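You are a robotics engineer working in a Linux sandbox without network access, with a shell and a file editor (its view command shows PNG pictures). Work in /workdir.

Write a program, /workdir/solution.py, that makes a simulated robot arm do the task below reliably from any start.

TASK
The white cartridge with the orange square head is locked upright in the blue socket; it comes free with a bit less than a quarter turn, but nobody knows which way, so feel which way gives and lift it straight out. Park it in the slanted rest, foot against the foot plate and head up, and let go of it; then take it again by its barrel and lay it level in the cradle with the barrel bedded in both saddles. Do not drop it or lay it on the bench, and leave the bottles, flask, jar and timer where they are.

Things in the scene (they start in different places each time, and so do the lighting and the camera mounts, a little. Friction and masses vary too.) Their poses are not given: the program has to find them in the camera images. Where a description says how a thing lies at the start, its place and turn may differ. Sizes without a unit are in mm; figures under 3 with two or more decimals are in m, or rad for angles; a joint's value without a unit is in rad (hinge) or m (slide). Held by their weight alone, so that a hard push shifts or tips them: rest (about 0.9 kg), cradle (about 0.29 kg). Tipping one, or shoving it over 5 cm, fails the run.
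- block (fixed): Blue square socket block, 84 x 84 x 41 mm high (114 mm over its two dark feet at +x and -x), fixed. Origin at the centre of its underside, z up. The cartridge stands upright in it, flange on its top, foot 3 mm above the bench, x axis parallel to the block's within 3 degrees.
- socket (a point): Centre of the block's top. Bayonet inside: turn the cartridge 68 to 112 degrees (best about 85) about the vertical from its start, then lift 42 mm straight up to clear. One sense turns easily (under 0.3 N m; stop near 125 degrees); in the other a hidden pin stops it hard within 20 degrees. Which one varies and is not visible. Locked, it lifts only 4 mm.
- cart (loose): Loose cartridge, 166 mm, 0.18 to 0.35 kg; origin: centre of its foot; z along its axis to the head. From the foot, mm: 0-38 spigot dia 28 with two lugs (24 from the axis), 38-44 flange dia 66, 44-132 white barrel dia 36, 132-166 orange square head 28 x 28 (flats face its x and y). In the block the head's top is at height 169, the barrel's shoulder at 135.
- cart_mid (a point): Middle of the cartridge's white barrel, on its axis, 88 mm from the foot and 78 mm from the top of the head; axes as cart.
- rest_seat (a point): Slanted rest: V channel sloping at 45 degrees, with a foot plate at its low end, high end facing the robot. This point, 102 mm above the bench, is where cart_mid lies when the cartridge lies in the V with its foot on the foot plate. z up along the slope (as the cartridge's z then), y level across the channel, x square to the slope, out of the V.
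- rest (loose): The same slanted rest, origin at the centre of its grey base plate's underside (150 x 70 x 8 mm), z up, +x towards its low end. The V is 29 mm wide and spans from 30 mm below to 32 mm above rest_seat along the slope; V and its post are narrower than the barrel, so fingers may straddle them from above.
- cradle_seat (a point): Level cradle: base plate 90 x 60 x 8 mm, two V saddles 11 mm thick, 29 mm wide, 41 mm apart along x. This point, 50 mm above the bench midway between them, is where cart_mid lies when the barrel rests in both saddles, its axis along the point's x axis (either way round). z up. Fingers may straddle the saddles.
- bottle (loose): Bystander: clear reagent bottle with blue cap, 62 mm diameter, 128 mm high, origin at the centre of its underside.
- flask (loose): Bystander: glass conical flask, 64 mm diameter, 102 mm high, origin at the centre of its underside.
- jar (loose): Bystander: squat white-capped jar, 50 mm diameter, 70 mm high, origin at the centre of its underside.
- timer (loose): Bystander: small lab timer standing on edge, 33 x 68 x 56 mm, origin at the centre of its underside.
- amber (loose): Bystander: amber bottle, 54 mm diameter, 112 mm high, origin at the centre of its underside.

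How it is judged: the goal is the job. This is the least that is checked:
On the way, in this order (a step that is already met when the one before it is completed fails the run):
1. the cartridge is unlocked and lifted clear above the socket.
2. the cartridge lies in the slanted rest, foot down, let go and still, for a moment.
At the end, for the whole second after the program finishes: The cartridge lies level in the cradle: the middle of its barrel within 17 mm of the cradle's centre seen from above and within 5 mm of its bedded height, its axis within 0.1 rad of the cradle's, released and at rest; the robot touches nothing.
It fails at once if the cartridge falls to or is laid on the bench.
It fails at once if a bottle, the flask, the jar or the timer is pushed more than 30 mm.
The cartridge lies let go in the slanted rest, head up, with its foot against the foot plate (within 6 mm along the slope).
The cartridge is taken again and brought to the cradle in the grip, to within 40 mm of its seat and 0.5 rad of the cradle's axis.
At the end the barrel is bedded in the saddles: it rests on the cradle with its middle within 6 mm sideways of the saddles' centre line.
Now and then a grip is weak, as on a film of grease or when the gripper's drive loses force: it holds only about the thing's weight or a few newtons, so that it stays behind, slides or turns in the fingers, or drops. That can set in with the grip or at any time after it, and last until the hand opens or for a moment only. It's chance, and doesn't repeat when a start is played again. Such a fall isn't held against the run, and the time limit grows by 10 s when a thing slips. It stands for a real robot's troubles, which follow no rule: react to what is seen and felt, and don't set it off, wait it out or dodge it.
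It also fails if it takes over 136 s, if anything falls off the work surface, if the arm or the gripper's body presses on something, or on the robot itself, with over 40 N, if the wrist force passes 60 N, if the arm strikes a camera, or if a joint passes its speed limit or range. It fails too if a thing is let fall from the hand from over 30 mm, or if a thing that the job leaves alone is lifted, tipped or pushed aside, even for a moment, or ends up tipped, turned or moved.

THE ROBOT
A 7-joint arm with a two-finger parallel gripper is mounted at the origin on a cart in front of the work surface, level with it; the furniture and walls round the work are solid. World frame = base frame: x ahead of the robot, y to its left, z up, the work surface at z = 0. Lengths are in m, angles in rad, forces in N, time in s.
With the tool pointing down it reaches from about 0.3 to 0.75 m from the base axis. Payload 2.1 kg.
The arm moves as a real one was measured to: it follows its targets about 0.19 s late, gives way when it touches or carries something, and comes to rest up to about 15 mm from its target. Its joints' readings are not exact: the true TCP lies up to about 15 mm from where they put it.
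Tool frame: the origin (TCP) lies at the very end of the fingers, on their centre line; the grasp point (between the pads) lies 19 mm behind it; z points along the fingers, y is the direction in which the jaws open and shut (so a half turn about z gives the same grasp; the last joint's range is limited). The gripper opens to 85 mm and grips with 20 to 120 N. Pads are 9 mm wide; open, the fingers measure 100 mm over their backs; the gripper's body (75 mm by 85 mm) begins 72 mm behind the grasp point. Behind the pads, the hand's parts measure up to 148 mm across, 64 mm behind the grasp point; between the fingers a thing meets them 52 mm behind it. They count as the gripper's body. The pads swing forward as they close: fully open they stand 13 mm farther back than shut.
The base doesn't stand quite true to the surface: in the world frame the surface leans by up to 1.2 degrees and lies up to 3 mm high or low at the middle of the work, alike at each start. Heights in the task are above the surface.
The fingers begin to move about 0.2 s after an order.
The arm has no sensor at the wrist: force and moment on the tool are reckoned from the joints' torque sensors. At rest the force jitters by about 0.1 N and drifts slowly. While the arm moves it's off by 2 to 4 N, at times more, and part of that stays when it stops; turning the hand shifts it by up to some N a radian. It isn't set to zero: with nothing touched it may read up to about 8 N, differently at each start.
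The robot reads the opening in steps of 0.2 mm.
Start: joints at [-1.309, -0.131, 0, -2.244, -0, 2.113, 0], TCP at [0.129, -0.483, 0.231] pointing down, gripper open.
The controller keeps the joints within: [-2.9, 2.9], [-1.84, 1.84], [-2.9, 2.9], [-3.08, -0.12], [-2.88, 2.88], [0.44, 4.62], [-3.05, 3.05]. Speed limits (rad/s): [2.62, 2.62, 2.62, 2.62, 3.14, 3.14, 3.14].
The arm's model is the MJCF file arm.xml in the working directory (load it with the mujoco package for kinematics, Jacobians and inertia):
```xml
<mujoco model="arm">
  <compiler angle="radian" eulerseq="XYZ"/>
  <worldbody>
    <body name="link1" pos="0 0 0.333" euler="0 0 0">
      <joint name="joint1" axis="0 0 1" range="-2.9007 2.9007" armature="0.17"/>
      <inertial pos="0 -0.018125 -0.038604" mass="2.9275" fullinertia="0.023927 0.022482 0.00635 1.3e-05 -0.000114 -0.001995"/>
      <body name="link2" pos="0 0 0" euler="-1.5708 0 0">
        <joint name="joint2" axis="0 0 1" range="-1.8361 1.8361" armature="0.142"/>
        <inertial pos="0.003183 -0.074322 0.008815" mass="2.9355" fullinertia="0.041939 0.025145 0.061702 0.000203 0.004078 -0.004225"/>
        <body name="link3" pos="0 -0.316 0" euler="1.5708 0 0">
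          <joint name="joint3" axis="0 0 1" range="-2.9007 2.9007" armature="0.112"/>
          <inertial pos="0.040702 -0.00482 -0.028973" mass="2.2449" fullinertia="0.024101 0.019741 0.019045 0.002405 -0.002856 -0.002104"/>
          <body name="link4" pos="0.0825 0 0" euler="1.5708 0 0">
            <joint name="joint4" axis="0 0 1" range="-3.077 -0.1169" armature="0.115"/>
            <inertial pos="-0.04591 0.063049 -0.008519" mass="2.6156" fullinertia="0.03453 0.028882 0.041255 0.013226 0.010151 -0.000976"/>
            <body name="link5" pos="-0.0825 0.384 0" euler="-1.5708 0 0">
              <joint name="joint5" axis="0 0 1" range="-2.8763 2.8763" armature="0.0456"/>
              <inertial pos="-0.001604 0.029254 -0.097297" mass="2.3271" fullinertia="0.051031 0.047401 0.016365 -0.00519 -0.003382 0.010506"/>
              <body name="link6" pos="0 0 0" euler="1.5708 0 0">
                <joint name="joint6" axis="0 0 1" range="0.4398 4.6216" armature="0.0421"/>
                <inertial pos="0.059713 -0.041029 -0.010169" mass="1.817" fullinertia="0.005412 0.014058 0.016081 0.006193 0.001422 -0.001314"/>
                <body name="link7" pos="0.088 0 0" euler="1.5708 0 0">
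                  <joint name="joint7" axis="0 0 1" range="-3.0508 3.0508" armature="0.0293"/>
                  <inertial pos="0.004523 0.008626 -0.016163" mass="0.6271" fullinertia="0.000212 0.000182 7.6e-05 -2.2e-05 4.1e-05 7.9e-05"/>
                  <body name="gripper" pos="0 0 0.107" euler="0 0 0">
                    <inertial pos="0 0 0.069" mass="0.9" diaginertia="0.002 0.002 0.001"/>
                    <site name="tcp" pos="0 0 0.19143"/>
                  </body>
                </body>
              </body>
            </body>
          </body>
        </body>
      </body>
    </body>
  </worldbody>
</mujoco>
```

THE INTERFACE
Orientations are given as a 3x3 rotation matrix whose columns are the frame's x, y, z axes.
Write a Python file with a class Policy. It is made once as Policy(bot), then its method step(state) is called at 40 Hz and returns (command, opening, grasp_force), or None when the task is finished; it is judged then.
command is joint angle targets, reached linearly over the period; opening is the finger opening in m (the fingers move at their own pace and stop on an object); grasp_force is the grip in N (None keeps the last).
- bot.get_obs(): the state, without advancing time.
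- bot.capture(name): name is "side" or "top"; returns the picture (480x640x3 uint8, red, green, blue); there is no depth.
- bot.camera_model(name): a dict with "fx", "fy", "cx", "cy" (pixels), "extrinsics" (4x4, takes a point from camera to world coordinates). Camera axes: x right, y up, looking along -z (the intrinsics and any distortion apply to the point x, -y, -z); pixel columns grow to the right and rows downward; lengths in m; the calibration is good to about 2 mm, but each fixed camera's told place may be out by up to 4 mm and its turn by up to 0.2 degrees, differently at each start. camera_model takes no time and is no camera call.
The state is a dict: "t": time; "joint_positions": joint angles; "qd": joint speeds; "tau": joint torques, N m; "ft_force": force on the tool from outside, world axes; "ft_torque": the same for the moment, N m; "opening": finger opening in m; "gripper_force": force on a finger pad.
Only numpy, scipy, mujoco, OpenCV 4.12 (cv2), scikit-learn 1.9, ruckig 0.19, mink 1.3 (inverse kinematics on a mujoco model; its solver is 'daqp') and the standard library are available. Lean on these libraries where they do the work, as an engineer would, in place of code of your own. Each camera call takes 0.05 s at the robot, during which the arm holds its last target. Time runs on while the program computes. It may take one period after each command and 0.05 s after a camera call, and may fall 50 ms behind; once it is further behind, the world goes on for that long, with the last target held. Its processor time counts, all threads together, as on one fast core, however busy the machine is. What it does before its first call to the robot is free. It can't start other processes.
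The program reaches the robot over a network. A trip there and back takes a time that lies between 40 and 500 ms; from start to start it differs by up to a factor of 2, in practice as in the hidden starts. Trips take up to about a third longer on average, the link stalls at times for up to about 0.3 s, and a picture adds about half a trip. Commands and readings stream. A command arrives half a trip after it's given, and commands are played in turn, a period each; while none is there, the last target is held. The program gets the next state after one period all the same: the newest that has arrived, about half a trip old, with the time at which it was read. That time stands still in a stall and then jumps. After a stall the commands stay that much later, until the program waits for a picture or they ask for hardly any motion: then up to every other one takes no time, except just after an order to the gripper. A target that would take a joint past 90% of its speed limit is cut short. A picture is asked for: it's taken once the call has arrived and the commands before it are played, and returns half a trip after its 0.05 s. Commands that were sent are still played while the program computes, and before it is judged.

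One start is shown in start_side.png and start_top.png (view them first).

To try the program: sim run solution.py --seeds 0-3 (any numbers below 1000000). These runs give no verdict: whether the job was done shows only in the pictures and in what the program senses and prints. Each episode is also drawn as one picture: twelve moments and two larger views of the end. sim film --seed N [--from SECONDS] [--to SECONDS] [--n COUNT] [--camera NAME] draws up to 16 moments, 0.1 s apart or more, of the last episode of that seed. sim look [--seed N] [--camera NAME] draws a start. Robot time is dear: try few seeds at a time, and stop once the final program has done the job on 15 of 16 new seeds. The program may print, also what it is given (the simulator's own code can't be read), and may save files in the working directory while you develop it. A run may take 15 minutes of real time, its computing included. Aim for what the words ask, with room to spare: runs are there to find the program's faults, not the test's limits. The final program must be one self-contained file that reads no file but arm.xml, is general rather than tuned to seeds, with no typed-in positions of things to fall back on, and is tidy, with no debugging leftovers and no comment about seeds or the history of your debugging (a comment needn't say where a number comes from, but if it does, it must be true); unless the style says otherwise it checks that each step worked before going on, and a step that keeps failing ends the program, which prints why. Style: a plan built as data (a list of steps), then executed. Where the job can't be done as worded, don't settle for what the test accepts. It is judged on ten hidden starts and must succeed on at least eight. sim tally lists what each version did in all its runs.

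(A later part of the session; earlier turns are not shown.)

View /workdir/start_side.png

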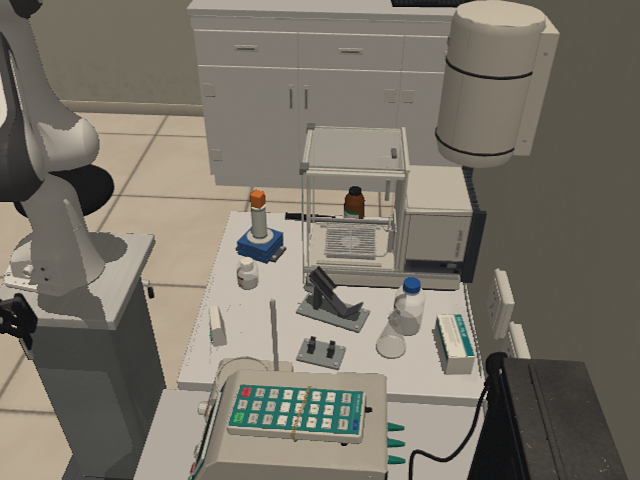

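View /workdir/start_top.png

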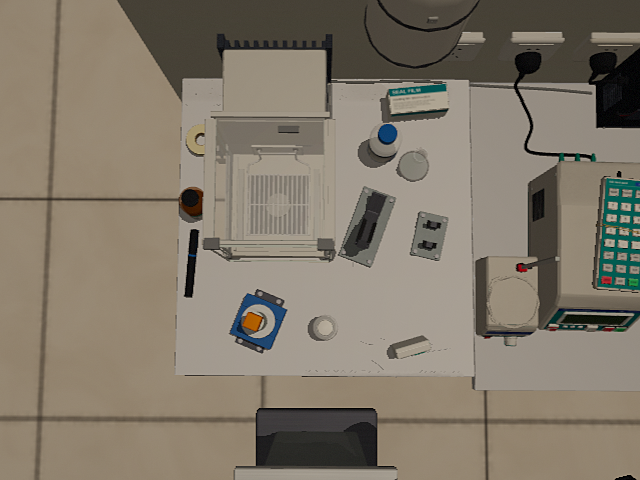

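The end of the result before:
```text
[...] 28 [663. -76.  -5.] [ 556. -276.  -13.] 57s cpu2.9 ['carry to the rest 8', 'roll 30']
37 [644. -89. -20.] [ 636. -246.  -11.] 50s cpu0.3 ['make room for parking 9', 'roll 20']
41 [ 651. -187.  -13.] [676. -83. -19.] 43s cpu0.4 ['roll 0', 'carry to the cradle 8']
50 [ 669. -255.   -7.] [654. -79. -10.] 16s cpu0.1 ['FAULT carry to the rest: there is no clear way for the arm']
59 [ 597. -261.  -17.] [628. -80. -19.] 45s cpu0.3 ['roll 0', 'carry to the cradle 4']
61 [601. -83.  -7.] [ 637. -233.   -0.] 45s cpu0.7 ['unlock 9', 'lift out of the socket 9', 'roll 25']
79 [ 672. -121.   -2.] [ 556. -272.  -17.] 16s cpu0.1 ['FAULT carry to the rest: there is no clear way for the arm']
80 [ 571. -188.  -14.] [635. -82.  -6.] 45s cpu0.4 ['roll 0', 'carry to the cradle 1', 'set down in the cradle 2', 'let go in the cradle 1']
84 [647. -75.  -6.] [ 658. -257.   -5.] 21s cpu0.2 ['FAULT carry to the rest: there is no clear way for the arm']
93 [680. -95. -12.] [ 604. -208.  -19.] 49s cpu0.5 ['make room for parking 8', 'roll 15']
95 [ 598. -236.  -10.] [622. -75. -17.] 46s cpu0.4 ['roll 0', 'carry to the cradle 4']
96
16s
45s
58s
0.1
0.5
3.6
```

```bash
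cd /workdir; export OMP_NUM_THREADS=1; cat src/d_arm.py; cat t9.py; python t9.py 4 5 v | tail -30
```

```bash
cd /workdir; cat src/e_job.py
```

```text

# ---------------------------------------------------------------- kinematics

def leg_lengths(waypoints):
    """Lengths of the legs of a joint-space path, the big joints counting most."""
    return np.linalg.norm(np.diff(waypoints, axis=0) * (1, 1, 1, 0.8, 0.55, 0.55, 0.5), axis=1)


class Kinematics:
    """The arm's model, corrected by a Kalman filter for the errors of its joint readings.

    The filter's state is an offset for each joint and a shift of the tool that may wander as the arm moves.
    """

    LIMITS = np.array([(-2.8, 2.8), (-1.74, 1.74), (-2.8, 2.8), (-3.0, -0.5), (-2.7, 2.7), (0.55, 4.5), (-2.9, 2.9)]).T
    # Balls (x, y, z, radius) that cover the wrist and the forearm.
    BALLS = {"link7": [(0, 0, 0.075, 0.045), (0.045, 0.045, 0.075, 0.028), (0, 0, 0.02, 0.048), (0, 0, -0.02, 0.048)],
             "link6": [(0, 0, 0, 0.055)],
             "link5": [(0, 0.07, 0, 0.055), (0, 0.08, -0.1, 0.04), (0, 0, -0.22, 0.06)]}

    def __init__(self):
        self.model = mujoco.MjModel.from_xml_path("arm.xml")
        self.configuration = mink.Configuration(self.model)
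        self.tool_task = mink.FrameTask("tcp", "site", position_cost=1.0, orientation_cost=0.3)
        self.posture_task = mink.PostureTask(self.model, cost=[0, 0, 0.01, 0, 0.007, 0, 0])
        self.posture_task.set_target(np.zeros(7))
        self.limits = [mink.ConfigurationLimit(self.model)]
        self.error = np.zeros(10)
        self.covariance = np.diag(np.r_[[0.007] * 7, [4 * MM] * 3] ** 2)

    def tool(self, q):
        self.configuration.update(q + self.error[:7])
        T = self.configuration.get_transform_frame_to_world("tcp", "site").as_matrix()
        T[:3, 3] += self.error[7:]
        return T

    def jacobian(self, q, point):
        """Jacobian, 6 x 7 in world axes, of a point given in the tool frame."""
        place, J = apply(self.tool(q), point) - self.error[7:], np.zeros((6, 7))
        mujoco.mj_jac(self.model, self.configuration.data, J[:3], J[3:], place, self.model.body("gripper").id)
        return J

    def balls(self, q):
        self.tool(q)
        bodies = {name: self.configuration.data.body(name) for name in self.BALLS}
        return np.array([[*(body.xpos + body.xmat.reshape(3, 3) @ ball[:3] + self.error[7:]), ball[3]]
                         for name, body in bodies.items() for ball in self.BALLS[name]])

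    def nearby(self, T, q, rounds=12, damping=1e-4, tidy=False):
        """Joint angles near q for a tool pose; if tidy, with the elbow and the forearm little twisted."""
        self.configuration.update(q + self.error[:7])
        self.tool_task.set_target(mink.SE3.from_matrix(shifted(T, -self.error[7:])))
        tasks = [self.tool_task, self.posture_task] if tidy else [self.tool_task]
        for _ in range(rounds):
            step = mink.solve_ik(self.configuration, tasks, 1.0, "daqp", damping=damping, limits=self.limits)
            self.configuration.integrate_inplace(step, min(1, 0.5 / (np.abs(step).max() + 1e-9)))
            if np.abs(step).max() < 1e-3:
                break
        return self.configuration.q - self.error[:7]

    def solve(self, T):
        """Joint angles with a natural posture for a tool pose, or None if it is out of reach."""
        bearing = np.arctan2(T[1, 3], T[0, 3])
        lean = np.arctan2(T[:2, 2] @ unit(T[:2, 3]), -T[2, 2])
        q = np.array([bearing, 0.1, 0, -2.3, 0, 2.4 + lean, 0])
        spin = relative(self.tool(q), T)
        q[6] = np.clip(np.arctan2(spin[1, 0] - spin[0, 1], spin[0, 0] + spin[1, 1]), -2.8, 2.8)
        q = self.nearby(T, self.nearby(T, q, 25, tidy=True))
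        shift, turn = difference(self.tool(q), T)
        exact = np.linalg.norm(shift) < MM and np.linalg.norm(turn) < DEG
        return q if exact and np.all((self.LIMITS[0] < q) & (q < self.LIMITS[1])) else None

    def correct(self, q, point, seen, directions):
        """Take in where a point of the tool was seen, along some directions. Returns whether that was credible."""
        H = directions @ np.hstack([self.jacobian(q, point)[:3], np.eye(3)])
        surprise = directions @ (seen - apply(self.tool(q), point))
        weight = np.linalg.inv(H @ self.covariance @ H.T + (0.7 * MM) ** 2 * np.eye(len(H)))
        if surprise @ weight @ surprise > 5 ** 2:
            return False
        gain = self.covariance @ H.T @ weight
        self.error = self.error + gain @ surprise
        self.covariance -= gain @ H @ self.covariance
        return True

    def age(self):
        """Allow for the arm sagging differently than at the last look."""
        self.covariance[7:, 7:] += (MM * np.diag([1.8, 1.0, 1.8])) ** 2


# ---------------------------------------------------------------- clearance

class Obstacle:
    """A box with its lowest and highest corners given in mm in the frame T."""

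    def __init__(self, low, high, T=np.eye(4)):
        self.low, self.high, self.inverse = MM * np.array(low), MM * np.array(high), np.linalg.inv(T)

    def distances(self, points):
        local = apply(self.inverse, points)
        beyond = np.maximum(self.low - local, local - self.high)
        return np.linalg.norm(np.maximum(beyond, 0), axis=1) + np.minimum(beyond.max(1), 0)


def distance(points, obstacles, radii=0.0):
    """Least distance of any of the points, or of balls about them, from any of the obstacles."""
    return min((obstacle.distances(points) - radii).min() for obstacle in obstacles)


def bounding_boxes(solid, T):
    return [Obstacle(part.min(0) / MM, part.max(0) / MM, T) for part in solid]


class Workspace:
    """What the arm keeps clear of, and the choice of postures and routes."""

    # The cell's built-in furniture.
    FURNITURE = [Obstacle((320, -1000, -500), (950, 300, 0)),            # bench
                 Obstacle((547, -27, 0), (950, 190, 322)),               # balance cabinet
                 Obstacle((785, -210, 420), (950, -50, 700)),            # tank on the wall
                 Obstacle((370, -440, 0), (560, -320, 70)),              # stirrer
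                 Obstacle((525, -390, 0), (550, -370, 300)),             # its rod
                 Obstacle((420, -700, 0), (730, -420, 220))]             # instrument with a keypad
    # Anything loose on the bench is within this layer; the arm enters it only from above.
    LOOSE_THINGS = Obstacle((320, -320, -500), (950, 300, BOTTLE_HEIGHT / MM))
    MARGIN = 20 * MM

    def __init__(self, kinematics):
        self.kinematics = kinematics
        self.obstacles = list(self.FURNITURE)

    def clearance(self, q, shape, obstacles):
        """Least distance from the obstacles of the arm and of the points, `shape`, that move with the tool."""
        balls = self.kinematics.balls(q)
        points = np.vstack([balls[:, :3], apply(self.kinematics.tool(q), shape)])
        return distance(points, obstacles, np.pad(balls[:, 3], (0, len(shape))))

    def choose(self, options, opening, things=()):
        """The best of some (cost, tool pose) options for a grip or a release, and its joint angles.

        Each mm of margin that is lacking adds 1 to the cost; twisted joints add to it too.
        """
        shape, obstacles = np.vstack(hand_body(opening)), [*self.obstacles, *things]

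        def crowding(clearance):
            return max(0, self.MARGIN - clearance) / MM

        ranked = sorted(((cost + crowding(distance(apply(T, shape), obstacles)), cost, T) for cost, T in options),
                        key=lambda option: option[0])
        best, least = None, np.inf
        for bound, cost, T in ranked[:40]:
            if bound >= least:
                break
            q = self.kinematics.solve(T)
            if q is None:
                continue
            clearance = self.clearance(q, shape, obstacles)
            cost += crowding(clearance) + 0.5 * np.sum(q[[2, 4, 6]] ** 2)
            if clearance > 0 and cost < least:
                best, least = (T, q), cost
        if best is None:
            raise Fault("the hand has no room or no reach there")
        return best

    def route(self, start, goal, shape, things):
        """Waypoints from start to goal: up above the things on the bench, round the furniture, and down."""
        kin = self.kinematics
        below = [self.LOOSE_THINGS, *things]
        obstacles = self.obstacles + below

        def climb(q):
            """Waypoints straight up from q until the things below are cleared."""
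            T, way = kin.tool(q), [q]
            while distance(apply(T, shape), below) < 1.3 * self.MARGIN:
                T = shifted(T, 12 * MM * UP)
                way.append(kin.nearby(T, way[-1], 3, 1e-3))
            return way

        def polar(q):
            """The tool's bearing, reach and height."""
            x, y, z = kin.tool(q)[:3, 3]
            return np.array([np.arctan2(y, x), np.hypot(x, y), z])

        @cache
        def postures(pull, rise):
            """From the first posture to the last at bearing zero, the tool kept to a line pulled in and raised (mm)."""
            way = np.linspace(first, last, 8)
            for q, (_, reach, height) in zip(way, np.linspace(polar(first), polar(last), 8)):
                q[0] -= polar(q)[0]
                T = kin.tool(q)
                T[:3, 3] = reach - pull * MM, 0, height + rise * MM
                q[:] = kin.nearby(T, q, 3, 5e-3)
            return way

        def ways():
            """Straight across, then ever longer detours to where there is room to change posture."""
            ends = np.array([polar(first)[0], polar(last)[0]])
            detours = product([np.linspace(*ends, 8), *np.arange(-0.8, 0.4, 0.08)],
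                              [(0, 0), (0, 25), (40, 25), (80, 50), (60, 180)])
            return sorted(([first, *(postures(*offset) + np.outer(bearings, np.eye(7)[0])), last]
                           for bearings, offset in detours), key=lambda way: leg_lengths(way).sum())

        up, down = climb(start), climb(goal)[::-1]
        first, last = up[-1], down[0]
        enough = min(self.MARGIN, *(self.clearance(q, shape, obstacles) - 2 * MM for q in (first, last)))
        best, widest = None, 0.0
        for way in ways():
            clearance = np.inf
            for q in np.vstack([np.linspace(a, b, 1 + int(length / 0.06), endpoint=False)
                                for a, b, length in zip(way, way[1:], leg_lengths(way))]):
                clearance = min(clearance, self.clearance(q, shape, obstacles))
                if clearance <= widest:
                    break
            else:
                best, widest = way, clearance
                if clearance >= enough:
                    break
        if best is None:
            raise Fault("there is no clear way for the arm")
        return np.array(up + best[1:-1] + down)


# ---------------------------------------------------------------- motion

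def progress(duration, ramp):
    """Jerk-limited values from 0 to 1, one per period, for a move that takes `duration` at full speed."""
    motion, trajectory = ruckig.InputParameter(1), ruckig.Trajectory(1)
    speed = 1 / max(duration, 1e-3)
    motion.current_position, motion.target_position = [0.0], [1.0]
    motion.max_velocity, motion.max_acceleration, motion.max_jerk = [speed], [speed / ramp], [4 * speed / ramp ** 2]
    ruckig.Ruckig(1).calculate(motion, trajectory)
    count = int(trajectory.duration / PERIOD) + 1
    return [trajectory.at_time(trajectory.duration * (i + 1) / count)[0][0] for i in range(count)]


class Arm:
    """Motions of the arm and the gripper, as generators that yield once per period.

    The arm is a soft spring about its target, with dry friction in the joints. The target that is sent is
    therefore set off from the wanted joint angles `q` by as much as it takes to overcome friction and load.
    """

    JOINT_STIFFNESS = np.diag([40.0, 30, 50, 25, 35, 25, 10])
    FLANGE_STIFFNESS = np.diag([400.0, 400, 400, 15, 15, 15])
    FLANGE = (0, 0, -0.19143)
    FRICTION = np.array([0.70, 1.0, 0.54, 0.85, 1.15, 0.57, 0.35])
    IMBALANCE = np.array([-0.11, -0.5, 0.08, 0.25, -0.03, 0.16, 0.06])
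    GRIP_FORCE = 70.0
    OPEN = 58 * MM                       # the opening with which the empty hand moves about
    RELEASE = 12 * MM                    # how much the fingers open to let go

    def __init__(self, kinematics, state):
        self.kinematics, self.state = kinematics, state
        self.recent = deque([state], maxlen=6)
        self.q = np.array(state["joint_positions"])
        self.opening = state["opening"]
        self.heading = np.zeros(7)       # the way each joint is being moved, -1 to 1
        self.trim = np.zeros(7)          # torque found to be lacking where the arm now is
        self.torque = np.zeros(7)
        self.weight, self.weight_at = 0.0, np.zeros(3)
        self.grip_width = None           # of the part that is gripped
        self.delay = 0.6                 # from a command until its effect shows in the state

    def sense(self, state):
        self.state = state
        if state["t"] > self.recent[-1]["t"]:
            self.recent.append(state)

    def stiffness(self):
        J = self.kinematics.jacobian(self.q, self.FLANGE)
        return self.JOINT_STIFFNESS + J.T @ self.FLANGE_STIFFNESS @ J

    def command(self):
        load = self.weight * self.kinematics.jacobian(self.q, self.weight_at)[2]
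        self.torque += 0.3 * (self.FRICTION * self.heading + self.IMBALANCE + self.trim + load - self.torque)
        target = self.q + np.linalg.solve(self.stiffness(), self.torque)
        low, high = Kinematics.LIMITS
        return np.clip(target, low - 0.05, high + 0.05), self.opening, self.GRIP_FORCE

    def tool(self):
        return self.kinematics.tool(self.state["joint_positions"])

    def wrench(self):
        return np.mean([np.r_[s["ft_force"], s["ft_torque"]] for s in list(self.recent)[-3:]], axis=0)

    def check_grip(self):
        """The fingers flex under load, so a sound grip reads a little less than the thing's width."""
        opening = self.state["opening"]
        if self.grip_width is not None and not -5 * MM < opening - self.grip_width < 2 * MM:
            raise Fault(f"bad grip: the fingers are {opening / MM:.0f} mm apart, not {self.grip_width / MM:.0f} mm")

    def pause(self, seconds):
        for _ in range(round(seconds / PERIOD)):
            yield

    def come_to_rest(self):
        """Wait until the commands given so far have had their effect."""
        start = self.state["t"]
        while self.state["t"] < start + self.delay + 1.0:
            yield
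            sway = np.ptp([s["joint_positions"] for s in self.recent], axis=0).max()
            if self.state["t"] > start + self.delay and sway < 1e-3:
                return

    def relax(self):
        """Stop pushing: want the arm to be where it is."""
        start, self.heading, self.trim = self.q, np.zeros(7), np.zeros(7)
        change = self.state["joint_positions"] - start
        for s in progress(np.abs(change).max(), 0.1):
            self.q = start + s * change
            yield

    def follow(self, path, max_force, until=None):
        """Play joint angles, watching the force and the grip. Returns whether `until` cut the move short."""
        free = self.wrench()[:3]
        fingers_free = self.opening == self.OPEN and self.state["gripper_force"] < 0.1
        for q in path:
            self.check_grip()
            finger_touches = fingers_free and self.state["gripper_force"] > 1
            if finger_touches or np.linalg.norm(self.wrench()[:3] - free) > max_force:
                yield from self.relax()
                raise Fault("the hand ran into something")
            if until and until():
                return True
            self.heading = np.clip(self.heading + (q - self.q) / 4e-4, -1, 1)
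            self.q = q
            yield
        return False

    def travel(self, waypoints, speed):
        """Move through joint-space waypoints, rounding the corners. Speed is that of the big joints."""
        legs = leg_lengths(waypoints) + 1e-6
        stations = np.append(0, np.cumsum(legs)) / legs.sum()
        along = np.pad(progress(legs.sum() / speed, 0.35), 11, mode="edge")
        path = [np.convolve(np.interp(along, stations, joint), np.ones(12) / 12, "valid") for joint in waypoints.T]
        self.trim = np.zeros(7)
        yield from self.follow(np.transpose(path), 25)

    def line(self, goal, speed=0.05, turn_speed=30 * DEG, max_force=15, until=None):
        """Move the tool straight to a pose. Returns whether `until` cut the move short."""
        start = self.kinematics.tool(self.q)
        shift, turn = difference(start, goal)

        def path():
            for s in progress(max(np.linalg.norm(shift) / speed, np.linalg.norm(turn) / turn_speed), 0.25):
                step = self.kinematics.nearby(shifted(turned(start, s * turn), s * shift), self.q, 2, 1e-3) - self.q
                yield self.q + step * min(1, 1.3 * PERIOD / (np.abs(step).max() + 1e-9))

        return (yield from self.follow(path(), max_force, until))

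    def settle(self, tolerance=1.2 * MM, tries=3):
        """Trim the torques until the tool, free of contact, stands where it is wanted."""
        yield from self.come_to_rest()
        for _ in range(tries):
            shift, turn = difference(self.tool(), self.kinematics.tool(self.q))
            if np.linalg.norm(shift) < tolerance and 0.1 * np.linalg.norm(turn) < tolerance:
                return
            lack = self.q - self.state["joint_positions"]
            self.trim = np.clip(self.trim + 0.7 * self.stiffness() @ lack, -1.5 * self.FRICTION, 1.5 * self.FRICTION)
            self.heading = np.where(np.abs(lack) > 1e-3, np.sign(lack), self.heading)
            yield from self.come_to_rest()
            if np.linalg.norm(difference(self.tool(), self.kinematics.tool(self.q))[0]) > 7 * MM:
                raise Fault("something is in the way")

    def fingers(self, opening):
        """Order an opening and wait until the fingers stand still."""
        self.opening, self.grip_width, start = opening, None, self.state["t"]
        while self.state["t"] < start + self.delay + 2.0:
            yield
            gripping = opening == 0 and self.state["gripper_force"] > 1
            arrived = gripping or abs(self.state["opening"] - opening) < 2 * MM
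            if arrived and np.ptp([s["opening"] for s in self.recent]) < 0.3 * MM:
                return

    def grip_is_weak(self):
        return self.state["gripper_force"] < self.GRIP_FORCE / 2

    def grip(self, width):
        """Close on a thing of the given width."""
        yield from self.fingers(0.0)
        self.grip_width = width
        self.check_grip()

from dv import *
import time,sys
exec(open('solution.py').read());np.set_printoptions(precision=0)
_r=Workspace.route
def rr(w,a,b,sh,th):
    try:return _r(w,a,b,sh,th)
    except Fault:
        k=w.kinematics;c=w.clearance;n=[0]
        def cc(q,s,ob):
            v=c(q,s,ob)
            if v<=0:
                n[0]+=1
                if n[0]%4==1: print(q*100,k.tool(q)[:3,3]/MM,k.tool(q)[:3,2]*100,[(j,'tool' if distance(apply(k.tool(q),s),[o])<=0 else 'arm') for j,o in enumerate(ob) if c(q,s,[o])<=0])
            return v
        print(a*100,b*100);w.clearance=cc;_r(w,a,b,sh,th)
        raise
CPU=[0]
def tr(*a):
    t=time.process_time();r=_r(*a);CPU[0]+=time.process_time()-t;return r
Workspace.route=rr if len(sys.argv)>3 else tr
d=D[0];locate_bottles=lambda *a:[]
for i in range(int(sys.argv[1]),int(sys.argv[2])):
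    r=np.random.default_rng(i);U=r.uniform
    while 1:
        a=np.array([U(552,682),U(-125,-70),U(-22,0)]);b=np.array([U(552,672),U(-282,-170),U(-20,0)])
        if a[1]-b[1]>98:break
    if i%3==2:a,b=b,a
    lay=[np.array([U(412,472),U(60,170),U(-30,30)]),a,b]
    class Bot:
        def camera_model(s,n): return d[n+'_m']
        def capture(s,n): return d[n]
        def get_obs(s): return st
    st=dict(d['st']);kin=Kinematics();arm=Arm(kin,st);job=Job(Bot(),kin,arm);job.sense=r.choice([-1,1])
    locate_fixtures=lambda *a:[pose((x*MM,y*MM,0),w*DEG*UP) for x,y,w in lay]
    def nop(*a,**k):
        yield
        return 0
    job.look=nop;job.look_at_load=nop;W=.028;out=[];CPU[0]=0
    try:
      for step in PLAN:
        if step.name.startswith('check'): job.cart=job.seats[step.arguments[0]];job.parked=True;W=.036;continue
        cl=1;g=step.action(job,*step.arguments);ob=job.workspace.FURNITURE[1:]+(bounding_boxes(REST_FRAME,job.fixtures['rest']) if 'in the cradle' in step.name else [])
        for _ in g:
            st={**st,'t':st['t']+PERIOD,'joint_positions':arm.q.copy(),'opening':max(W,arm.opening),'gripper_force':90*(arm.opening==0)};arm.sense(st)
            if round(st['t']*40)%5==0: cl=min(cl,job.workspace.clearance(arm.q,np.vstack(hand_body(st['opening'])+(placed(job.held,CARTRIDGE) if 'carry' in step.name else [])),ob))
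        if cl<.009: out.append('%s %.0f'%(step.name,cl/MM))
        if step.name=='take the barrel': out.append('roll %.0f'%(np.arcsin(abs(relative(job.cart,arm.tool())[0,1]))/DEG))
    except Fault as f: out.append('FAULT %s: %s'%(step.name,f))
    print(i,a,b,'%.0fs'%st['t'],'cpu%.1f'%CPU[0],out,flush=True)
[   9.  -21.    8. -238.    2.  217.  128.] [ -53.   22.   23. -244.  -58.  346. -127.]
[ -19.  -25.   37. -223.  -15.  209.   75.] [506.  51. 291.] [ 13. -19. -97.] [(1, 'tool')]
[ -13.  -25.   37. -223.  -15.  209.   75.] [502.  80. 291.] [ 14. -19. -97.] [(1, 'tool')]
[ -13.  -26.   37. -218.  -13.  203.   73.] [502.  80. 316.] [ 14. -19. -97.] [(1, 'tool')]
[  -8.  -26.   40. -219.  -15.  205.   66.] [498. 121. 315.] [ 17. -19. -97.] [(1, 'tool')]
[-135.  -12.  122. -224.  -14.  259.  -82.] [ 616. -102.  254.] [ 36. -22. -91.] [(7, 'tool')]
[-143.  -12.  122. -224.  -14.  259.  -82.] [ 606. -151.  254.] [ 34. -25. -91.] [(7, 'tool')]
[ -31.  -41.   55. -233.   -8.  217.   21.] [491.  80. 311.] [ 24. -22. -95.] [(1, 'tool')]
[ -39.  -41.   55. -233.   -8.  217.   21.] [496.  41. 311.] [ 22. -24. -95.] [(1, 'tool')]
[-177.   -4.  132. -225.  -24.  260.  -81.] [ 551. -292.  234.] [ 26. -31. -92.] [(7, 'tool')]
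[-140.  -28.   89. -224.   -3.  241.  -48.] [ 497. -310.  302.] [ 18. -37. -91.] [(4, 'tool')]
[-114.  -28.   95. -237.    3.  260.  -88.] [ 566. -137.  255.] [ 33. -27. -90.] [(7, 'tool')]
[-130.  -28.   95. -237.    3.  260.  -88.] [ 537. -225.  255.] [ 29. -32. -90.] [(7, 'tool')]
[ -28.  -57.   65. -245.   17.  235.  -65.] [481. 167. 326.] [ 41.  -7. -91.] [(1, 'tool')]
[-139.  -33.   88. -237.   10.  260.  -90.] [ 501. -303.  282.] [ 28. -37. -89.] [(4, 'tool')]
[ -57.  -59.   62. -242.   11.  224.  -38.] [486.   5. 330.] [ 30. -23. -93.] [(1, 'tool')]
[ -41.  -54.   65. -218.   31.  224. -108.] [529. 185. 441.] [ 49.   5. -87.] [(1, 'tool')]
[ -60.  -23.  107. -220.    2.  223. -100.] [501. 230. 257.] [ 21. -10. -97.] [(7, 'tool')]
[ -73.  -54.   65. -218.   31.  224. -108.] [561.  10. 441.] [ 48. -11. -87.] [(1, 'tool')]
[-124.  -23.  107. -220.    2.  223. -100.] [ 540. -115.  257.] [ 11. -20. -97.] [(7, 'tool')]
[-140.  -23.  107. -220.    2.  223. -100.] [ 514. -199.  257.] [  7. -22. -97.] [(7, 'tool')]
[-156.  -23.  107. -220.    2.  223. -100.] [ 476. -278.  257.] [  4. -22. -97.] [(7, 'tool')]
[-161.  -40.   84. -219.   18.  223. -104.] [ 414. -382.  346.] [ 12. -33. -94.] [(5, 'tool')]
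4 [675. -97.  -1.] [ 562. -214.  -12.] 16s cpu0.0 ['FAULT carry to the rest: there is no clear way for the arm']
```

```text

# ---------------------------------------------------------------- the job

class Job:
    """What is known about the scene, and the actions that the plan is made of."""

    CART_WEIGHT = 2.6
    HEAD_GRIP = 9 * MM                   # how far the fingertips reach past the head's centre
    BARREL_GRIP = 13 * MM                # how far the fingertips reach past the barrel's axis
    STANDOFF = 60 * MM                   # how far behind a grip the hand arrives and withdraws
    SLIP = 10 * MM                       # a move of the foot, relative to the hand, that counts as a slip
    UNLOCKED = 87 * DEG
    PAST_PIN = 30 * DEG
    HAND_MIDDLE = (0, 0, -90 * MM)
    # Where the cartridge waits before it is set down, in the frame of its seat.
    HOVER = {"rest": pose((38 * MM, 0, 7 * MM)), "cradle": pose((45 * MM, 0, 5 * MM))}

    def __init__(self, bot, kinematics, arm):
        self.bot, self.kinematics, self.arm = bot, kinematics, arm
        self.workspace = Workspace(kinematics)
        self.cameras = {name: Camera(bot.camera_model(name)) for name in ("top", "side")}
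        self.lookout = arm.q.copy()
        self.fixtures = {}               # poses of the socket's block, the rest and the cradle
        self.setback = 0.0               # of the cartridge in the cradle, towards its head
        self.cart = None                 # its pose when last seen or let go
        self.held = None                 # its pose in the tool frame while it is gripped
        self.twist = 0.0                 # how far it has been turned in the socket
        self.sense = 1                   # the way that it is thought to unlock
        self.in_socket = True
        self.parked = False              # it has lain in the rest
        self.delivered = False           # it has been brought to the cradle in the grip

    @property
    def seats(self):
        """Where the cartridge belongs in each fixture."""
        local = {"socket": SOCKET_SEAT, "rest": REST_SEAT, "cradle": CRADLE_SEAT @ pose((0, 0, self.setback))}
        return {place: T @ local[place] for place, T in self.fixtures.items()}

    # ---- helpers

    def pictures(self, names=("top", "side")):
        """Take pictures once the arm has stopped."""
        yield from self.arm.pause(0.4)
        return [Picture(self.cameras[name], self.capture(name)) for name in names]

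    def capture(self, name):
        before = self.arm.state["t"]
        rgb = self.bot.capture(name)
        self.arm.sense(self.bot.get_obs())
        self.arm.delay += 0.3 * (np.clip(self.arm.state["t"] - before, 0.35, 1.2) - self.arm.delay)
        return rgb

    def look(self):
        """Take pictures with the cameras that can see the hand, and calibrate the arm on them."""
        tool = self.kinematics.tool(self.arm.q)
        pictures = yield from self.pictures([name for name, camera in self.cameras.items()
                                             if angle_between(-tool[:3, 2], camera.position - tool[:3, 3]) > 25 * DEG])
        self.kinematics.age()
        found = False
        for picture in pictures:
            tool = self.arm.tool()
            across = pose_from_axes((0, 0, 0), picture.camera.position - tool[:3, 3], (1, 0, 0))[:3, :2].T
            hand = fit(hand_body(self.arm.state["opening"]), tool, [picture], 8 * MM * across,
                       screens=hulls(placed(tool, WRIST)), dark=True, blurs=(1.6, 0.8))
            if hand.score > 0.35:
                found |= self.kinematics.correct(self.arm.state["joint_positions"], self.HAND_MIDDLE,
                                                 apply(hand.pose, self.HAND_MIDDLE), across)
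        if not found and self.held is None:
            raise Fault("the hand is not to be seen where it should be")
        return pictures

    def screens(self):
        """The parts of the robot that may hide the cartridge."""
        opening, balls = self.arm.state["opening"], self.kinematics.balls(self.arm.state["joint_positions"])
        round_part = unit(np.vstack([cylinder(1, (-1, 0, 1), sides=8), UP, -UP]))
        return hulls(placed(self.arm.tool(), WRIST + hand_body(opening) + hand_pads(opening))
                     + [ball[:3] + ball[3] * round_part for ball in balls])

    def look_at_load(self):
        """Measure how the cartridge sits in the hand. Returns how far its foot is from where it was expected.

        It can slide and pivot between the pads, but its axis stays in the plane midway between them.
        """
        pictures = yield from self.look()
        self.arm.check_grip()
        tool, before = self.arm.tool(), self.held
        centred = pose_from_axes(before[:3, 3] * (1, 0, 1), before[:3, 2] * (1, 0, 1), before[:3, 1])
        pads = pose((0, 0, -self.BARREL_GRIP))
        pivots, shift, tilt = range(-56, 57, 8), (2.5, 0.4, 3), (0.3, 2)
        if self.in_socket:
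            pivots, shift, tilt = [0], (0.3, 0.4, 4), (0.3, 0.3)
        slipped = [tool @ pads @ pose(turn=(0, pivot * DEG, 0)) @ relative(pads, centred) @ pose((0, 0, slide * MM))
                   for pivot in pivots for slide in (0, -10, -20)]
        guesses = [tool @ centred]
        guesses += [T for T in likeliest(CARTRIDGE, slipped, pictures)[:1] if not np.allclose(T, guesses[0])]
        cart = locate_cartridge(guesses, pictures, self.screens(), shift, tilt, tool[:3, 1])
        if cart is None:
            raise Fault("the cartridge is not to be seen in the hand")
        self.hold(cart)
        return np.linalg.norm(apply(self.held, FOOT) - apply(before, FOOT))

    def hold(self, cart):
        """Note the pose of the gripped cartridge."""
        self.held = relative(self.arm.tool(), cart)
        self.arm.weight_at = self.held[:3, 3]

    def tool_for(self, cart):
        """The tool pose nearest to the present one that gives the held cartridge a place and an axis."""
        now = self.kinematics.tool(self.arm.q) @ self.held
        return pose_from_axes(cart[:3, 3], cart[:3, 2], now[:3, 1]) @ np.linalg.inv(self.held)

    def go(self, q):
        """Travel to joint angles by a clear route."""
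        opening = max(self.arm.opening, self.arm.state["opening"])
        load = [] if self.held is None else placed(self.held, CARTRIDGE + [cylinder(18, (-22, 0, 22))])
        things = [] if load else bounding_boxes(CARTRIDGE, self.cart)
        route = self.workspace.route(self.arm.q, q, np.vstack(hand_body(opening) + hand_pads(opening) + load), things)
        yield from self.arm.travel(route, 0.7 if load else 0.9)

    def choose(self, options, opening, cart):
        """The best tool pose, and its joint angles, for a cartridge pose. Elsewhere, the rest is an obstacle."""
        at_rest = np.linalg.norm(difference(self.seats["rest"], cart)[0]) < 30 * MM
        things = [] if at_rest else bounding_boxes(REST_FRAME, self.fixtures["rest"])
        return self.workspace.choose(options, opening, things)

    def take(self, options, width):
        """Grip the cartridge at the best of the tool poses, coming in along the fingers."""
        grip, q = self.choose(options, Arm.OPEN, self.cart)
        before = grip @ pose((0, 0, -self.STANDOFF))
        self.arm.opening = Arm.OPEN
        yield from self.go(self.kinematics.nearby(before, q))
        yield from self.look()
        yield from self.arm.line(grip @ pose((0, 0, -0.7 * self.STANDOFF)))
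        yield from self.arm.line(grip)
        yield from self.arm.settle()
        yield from self.arm.grip(width)
        self.hold(self.cart)

    def lift(self, rise, speed):
        """Lift the cartridge a little and see that it comes along; if not, put it back and grip it afresh."""
        arm = self.arm
        start, held, width = self.kinematics.tool(arm.q), self.held, arm.grip_width
        for _ in range(4):
            arm.weight = self.CART_WEIGHT
            if not (yield from arm.line(shifted(start, rise), speed, until=arm.grip_is_weak)):
                if (yield from self.look_at_load()) < self.SLIP and not arm.grip_is_weak():
                    return
            print(f"{arm.state['t']:.1f} s: the grip is weak, gripping again")
            yield from arm.line(self.tool_for(start @ held), speed)
            arm.weight = 0.0
            yield from arm.come_to_rest()
            self.held = None
            yield from arm.fingers(width + Arm.RELEASE)
            yield from arm.line(start)
            yield from arm.settle()
            yield from arm.grip(width)
            self.hold(start @ held)
        raise Fault("the grip does not hold the cartridge")

    def way_off(self):
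        """The shift that frees the held cartridge. In the rest it isn't vertical, or the flange would catch the V."""
        rest = self.seats["rest"]
        if np.linalg.norm(difference(rest, self.arm.tool() @ self.held)[0]) < 25 * MM:
            return rest[:3, :3] @ self.HOVER["rest"][:3, 3]
        return 35 * MM * UP

    def releases(self, place):
        """Tool poses, with costs, that seat the held cartridge; they differ by a roll about its axis.

        The head is best held with one finger under it, the barrel with the jaws level.
        """
        seat, options = self.seats[place], []
        by_head = self.arm.grip_width == HEAD_WIDTH
        for roll in range(0, 360, 15 if by_head else 5):
            tool = seat @ pose(turn=roll * DEG * UP) @ np.linalg.inv(self.held)
            _, jaws_out, fingers_out = relative(seat, tool)[0, :3]
            slant = np.arcsin(min(1, abs(jaws_out))) / DEG
            if angle_between(tool[:3, 2], -UP) > 60 * DEG:
                continue
            if by_head:
                options.append(((90 - slant) / 10, tool))
            elif fingers_out < 0 and slant < (16 if place == "rest" else 46):
                options.append((slant / 3, tool))
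        return options

    def misfit(self, place):
        """Offset (mm) of the cartridge in the frame of a seat, and the angle between their axes."""
        offset = relative(self.seats[place], self.cart)
        return offset[:3, 3] / MM, angle_between(offset[:3, 2], UP)

    def lies_in(self, place):
        (out, aside, along), angle = self.misfit(place)
        if place == "socket":
            return np.hypot(out, aside) < 8 and abs(along) < 8 and angle < 8 * DEG
        along_ok = -5 < along < 3.5 if place == "rest" else abs(along + self.setback / MM) < 15
        return along_ok and abs(out) < 4.5 and abs(aside) < 5.5 and angle < 4.5 * DEG

    # ---- steps

    def survey(self):
        """Find the fixtures and the bottle while the arm is out of view."""
        top, side = yield from self.pictures()
        block, rest, cradle = locate_fixtures(top, side)
        self.workspace.obstacles.append(Obstacle((-57, -42, 0), (57, 42, 41), block))
        self.setback = 6 * MM
        for bottle in locate_bottles(top, block):
            self.workspace.obstacles.append(Obstacle((-31, -31, 0), (31, 31, 128), pose(bottle)))
            ahead, aside, _ = relative(cradle, pose(bottle))[:3, 3]
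            if ahead > 0 and abs(aside) < BOTTLE_RADIUS + 20 * MM:
                gap = ahead - BOTTLE_RADIUS + FOOT[2]
                self.setback = np.clip(14 * MM - gap, self.setback, 11 * MM)
        self.fixtures = {"socket": block, "rest": rest, "cradle": cradle}
        self.cart = self.seats["socket"]

    def show_hand(self):
        """Hold the hand, tilted so that both cameras see it, on the robot's side of the three fixtures."""
        x, y, _ = np.mean([seat[:3, 3] for seat in self.seats.values()], axis=0)
        options = [((abs(back - 60) + aside) / 10,
                    pose_from_axes((x - back * MM, y - aside * MM, 0.19), (0.55, 0, -0.83), (0, -1, 0)))
                   for back in (20, 40, 60, 80) for aside in (20, 50)]
        self.arm.opening = Arm.OPEN
        yield from self.go(self.workspace.choose(options, Arm.OPEN)[1])
        yield from self.look()

    def take_head(self, slant=0.0):
        """Grip the head from above, by the flats that keep the open hand clearest; slanted about the jaws' axis."""
        centre = self.cart @ pose(HEAD_CENTRE * UP, (np.pi, 0, 0))
        grips = [centre @ pose(turn=quarter * 90 * DEG * UP) @ pose(turn=(0, slant, 0)) @ pose(self.HEAD_GRIP * UP)
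                 for quarter in range(4)]
        yield from self.take([(10 * abs(grip[0, 1]) - 20 * grip[0, 2], grip @ pose(turn=flip * UP))
                              for grip in grips for flip in ((0, np.pi) if slant else (0,))], HEAD_WIDTH)

    def unlock(self):
        """Feel for the way that gives, and turn the cartridge that way."""
        arm = self.arm
        untwisted = turned(arm.tool(), -self.twist * UP)
        planned = turned(self.kinematics.tool(arm.q), -self.twist * UP)

        def gives(goal, speed, max_rise):
            """Turn to a twist, unless the torque rises steeply. (Its reading drifts as the hand turns.)"""
            way, torques = np.sign(goal - self.twist), deque(maxlen=round(1 / PERIOD))

            def resists():
                self.twist = difference(untwisted, arm.tool())[1][2]
                torques.append(-way * arm.wrench()[5])
                return torques[-1] - min(torques) > max_rise

            if (yield from arm.line(turned(planned, goal * UP), turn_speed=speed, until=resists)):
                yield from arm.relax()
            yield from arm.come_to_rest()
            arm.check_grip()
            return not resists() and abs(goal - self.twist) < 4 * DEG

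        for _ in range(2):
            if self.sense * self.twist < -5 * DEG:
                yield from gives(0, 35 * DEG, np.inf)
            if self.sense * self.twist > self.PAST_PIN or (yield from gives(self.sense * self.PAST_PIN, 10 * DEG, 0.8)):
                break
            if arm.grip_is_weak():
                raise Fault("the grip is too weak to turn the cartridge")
            self.sense = -self.sense
        else:
            raise Fault("the cartridge turns neither way")
        yield from gives(self.sense * self.UNLOCKED, 35 * DEG, 1.5)
        if abs(self.sense * self.twist - self.UNLOCKED) > 10 * DEG:
            raise Fault(f"the cartridge stopped turning at {self.twist / DEG:.0f} degrees")

    def make_room(self, slant):
        """If a hand in line with the cartridge would be crowded at the rest, take the head again at a slant."""
        seat, hand = self.seats["rest"], np.vstack(hand_body(HEAD_WIDTH + Arm.RELEASE))
        _, tool = min(self.releases("rest"), key=lambda option: option[0])
        hovering = apply(seat @ self.HOVER["rest"] @ relative(seat, tool), hand)
        if distance(hovering, self.workspace.obstacles) < 15 * MM:
            self.cart = turned(self.seats["socket"], self.twist * UP)
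            yield from self.let_go()
            yield from self.take_head(slant)

    def lift_out(self):
        """Lift straight up, checking while the spigot is still in the socket that the cartridge comes along."""
        start = self.kinematics.tool(self.arm.q)
        yield from self.lift(22 * MM * UP, 0.025)
        if self.arm.tool()[2, 3] < start[2, 3] + 12 * MM:
            raise Fault("the cartridge is still locked")
        yield from self.arm.line(shifted(start, 70 * MM * UP), 0.05)
        self.in_socket = False

    def carry(self, place):
        """Bring the cartridge over a seat and line it up; plan again if it has moved in the fingers."""
        seat = self.seats[place]
        hover = seat @ self.HOVER[place]
        for _ in range(3):
            tool, q = self.choose(self.releases(place), self.arm.grip_width + Arm.RELEASE, seat)
            yield from self.go(self.kinematics.nearby(hover @ relative(seat, tool), q))
            if (yield from self.look_at_load()) < self.SLIP:
                yield from self.arm.line(self.tool_for(hover))
                return
        raise Fault("the cartridge keeps moving in the fingers")

    def set_down(self, place, stops):
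        """Lower the cartridge through stops (mm out of and along the seat); the last ones press it in lightly."""
        seat = self.seats[place]
        free, *touching = [self.tool_for(seat @ pose((out * MM, 0, along * MM))) for out, along in stops]
        yield from self.arm.line(free, 0.04, max_force=10)
        yield from self.arm.settle()
        self.delivered = place == "cradle"
        hanging = self.arm.wrench()[2]
        for tool in touching:
            yield from self.arm.line(tool, 0.015, max_force=10)
        self.arm.weight = 0.0
        yield from self.arm.come_to_rest()
        if self.arm.wrench()[2] - hanging < self.CART_WEIGHT / 3:        # the seat doesn't bear it yet
            yield from self.arm.line(shifted(touching[-1], -3 * MM * UP), 0.015, max_force=10)
            yield from self.arm.come_to_rest()
        self.cart = self.arm.tool() @ self.held
        if np.linalg.norm(self.misfit(place)[0]) > 9:
            raise Fault(f"the cartridge does not go down into the {place}")

    def let_go(self):
        """Open the fingers a little and draw them back."""
        yield from self.arm.relax()
        self.held, self.arm.weight = None, 0.0
        if self.arm.grip_width is not None:
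            yield from self.arm.fingers(max(self.arm.state["opening"], self.arm.grip_width) + Arm.RELEASE)
        yield from self.arm.line(self.kinematics.tool(self.arm.q) @ pose((0, 0, -self.STANDOFF)), 0.07)

    def check_lies_in(self, place):
        """See that the cartridge, let go, lies properly in its seat."""
        pictures = yield from self.pictures()
        cart = locate_cartridge([self.seats[place], self.cart], pictures, self.screens(), (3, 3, 4), (2, 2))
        if cart is None:
            raise Fault(f"the cartridge is not to be seen in the {place}")
        self.cart = cart
        if not self.lies_in(place):
            raise Fault(f"the cartridge lies badly in the {place}, off by {np.round(self.misfit(place)[0])} mm")
        self.parked = True

    def take_barrel(self):
        """Grip the barrel where the fingers will come between the saddles, the hand leaning towards the head."""
        axis = self.cart[:3, 2]
        frame = pose_from_axes(self.cart[:3, 3] - (self.setback - 3 * MM) * axis, axis, np.cross(axis, UP))
        if self.lies_in("rest"):
            best_angle, rolls, slides = 50, range(-30, 31, 5), [0]
        else:
            best_angle, rolls, slides = 75 if self.parked else 60, (-30, -15, 0, 15, 30), (0, -15, 15)
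        fixed = [*self.workspace.obstacles, *bounding_boxes(REST, self.fixtures["rest"]),
                 *bounding_boxes(CRADLE, self.fixtures["cradle"])]
        swept = np.vstack([pad - back * MM * UP for pad in hand_pads(Arm.OPEN) for back in range(0, 50, 8)])
        options = []
        for angle, roll, slide in product((45, 50, 60, 75, 90), rolls, slides):
            # Rolled, the lower fingertip comes near what the barrel lies on, so the grip is made shallower.
            depth = self.BARREL_GRIP - MM * np.interp(abs(roll), (10, 25), (0, 5))
            grip = (frame @ pose(slide * MM * UP, roll * DEG * UP) @ pose(turn=(0, (180 + angle) * DEG, 0))
                    @ pose(depth * UP))
            if distance(apply(grip, swept), fixed) > 2 * MM:
                cost = abs(angle - best_angle) / 3 + abs(roll) / 2 + abs(slide)
                options += [(cost, grip), (cost, grip @ pose(turn=np.pi * UP))]
        yield from self.take(options, BARREL_WIDTH)

    def lift_off(self):
        """Raise the cartridge off what it lies on."""
        yield from self.lift(self.way_off(), 0.04)

    # ---- recovery

    def recover(self):
        """Stop, find out where the cartridge is, and return the steps that are left to do from there."""
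        if not self.fixtures:
            return PLAN
        yield from self.arm.come_to_rest()
        yield from self.arm.relax()
        if self.held is not None and self.arm.state["opening"] > HEAD_WIDTH - 6 * MM:
            if self.in_socket:
                yield from self.put_back()
            else:
                self.arm.weight = self.CART_WEIGHT
                yield from self.arm.line(shifted(self.arm.tool(), self.way_off()))
                steady = (yield from self.look_at_load()) < self.SLIP
                return LAY if steady and self.parked and self.releases("cradle") else PARK + PICK_UP + LAY
        yield from self.let_go()
        yield from self.find_cartridge()
        self.in_socket = self.lies_in("socket")
        self.parked = self.parked or self.lies_in("rest")
        if self.in_socket:
            seen = difference(self.seats["socket"], self.cart)[1][2]
            self.twist += (seen - self.twist + 45 * DEG) % (90 * DEG) - 45 * DEG
            return UNLOCK + PARK + PICK_UP + LAY
        if self.delivered and self.lies_in("cradle"):
            return []
        if angle_between(self.cart[:3, 2], UP) < 25 * DEG:
            return PICK_UPRIGHT + PARK + PICK_UP + LAY
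        return PICK_UP + LAY if self.parked else PICK_UP + PARK + PICK_UP + LAY

    def put_back(self):
        """Lower the cartridge, still in the socket, until its flange is on the block."""
        width, self.arm.grip_width, self.arm.weight = self.arm.grip_width, None, 0.0
        height = (self.arm.tool() @ self.held)[2, 3] - self.seats["socket"][2, 3]
        free = self.arm.wrench()[2]
        yield from self.arm.line(shifted(self.arm.tool(), -max(height, 0) * UP), 0.02, max_force=25,
                                 until=lambda: self.arm.wrench()[2] - free > 7)
        yield from self.arm.come_to_rest()
        self.arm.grip_width = width

    def find_cartridge(self):
        """Move the arm out of view, find the cartridge once it lies still, and see whether it moved a fixture."""
        yield from self.go(self.lookout)
        before = []
        for _ in range(5):
            pictures = yield from self.pictures()
            heads = find_heads(*pictures)
            if heads and before and np.linalg.norm(heads[0][0] - before[0][0]) < MM:
                break
            before = heads
        cart = search_cartridge(*pictures)
        if cart is None:
            raise Fault("the cartridge is nowhere to be seen")
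        self.cart = cart
        for place, solid in (("rest", REST), ("cradle", CRADLE)):
            self.fixtures[place] = fit(solid, self.fixtures[place], pictures, 5 * MM * np.eye(3)[:2], [4 * DEG * UP],
                                       hulls(placed(self.cart, CARTRIDGE))).pose


# ---------------------------------------------------------------- the plan

Step = namedtuple("Step", "name action arguments", defaults=[()])

SURVEY = [Step("survey the bench", Job.survey)]
UNLOCK = [Step("calibrate the hand", Job.show_hand),
          Step("take the head", Job.take_head),
          Step("unlock", Job.unlock),
          Step("make room for parking", Job.make_room, (20 * DEG,)),
          Step("lift out of the socket", Job.lift_out)]
PARK = [Step("carry to the rest", Job.carry, ("rest",)),
        Step("set down in the rest", Job.set_down, ("rest", [(9, 6), (4, -1), (0, -1)])),
        Step("let go in the rest", Job.let_go),
        Step("check the rest", Job.check_lies_in, ("rest",))]
PICK_UP = [Step("take the barrel", Job.take_barrel),
           Step("lift by the barrel", Job.lift_off)]
LAY = [Step("carry to the cradle", Job.carry, ("cradle",)),
       Step("set down in the cradle", Job.set_down, ("cradle", [(14, 0), (-1, 0)])),
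       Step("let go in the cradle", Job.let_go),
       Step("check the cradle", Job.check_lies_in, ("cradle",))]
PLAN = SURVEY + UNLOCK + PARK + PICK_UP + LAY

# Only used after a fault.
RECOVER = Step("recover", Job.recover)
PICK_UPRIGHT = [Step("take the head", Job.take_head),
                Step("lift by the head", Job.lift_off)]
MAX_FAULTS = 3


def execute(plan, job):
    """Run the steps in turn. A fault leads to RECOVER, whose result replaces the rest of the plan."""
    steps, faults = deque(plan), Counter()
    while steps:
        step = steps.popleft()
        try:
            result = yield from step.action(job, *step.arguments)
        except Fault as fault:
            print(f"{job.arm.state['t']:.1f} s, {step.name}: {fault}")
            faults[step.name] += 1
            if faults[step.name] >= MAX_FAULTS:
                print(f"giving up: '{step.name}' has failed {MAX_FAULTS} times")
                yield from job.arm.relax()
                return
            steps = deque([RECOVER])
        else:
            if step is RECOVER:
                steps = deque(result)
    print("done: the cartridge lies in the cradle")


class Policy:
    def __init__(self, bot):
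        kinematics = Kinematics()
        self.arm = Arm(kinematics, bot.get_obs())
        self.run = execute(PLAN, Job(bot, kinematics, self.arm))

    def step(self, state):
        self.arm.sense(state)
        try:
            next(self.run)
        except StopIteration:
            return None
        return self.arm.command()
```

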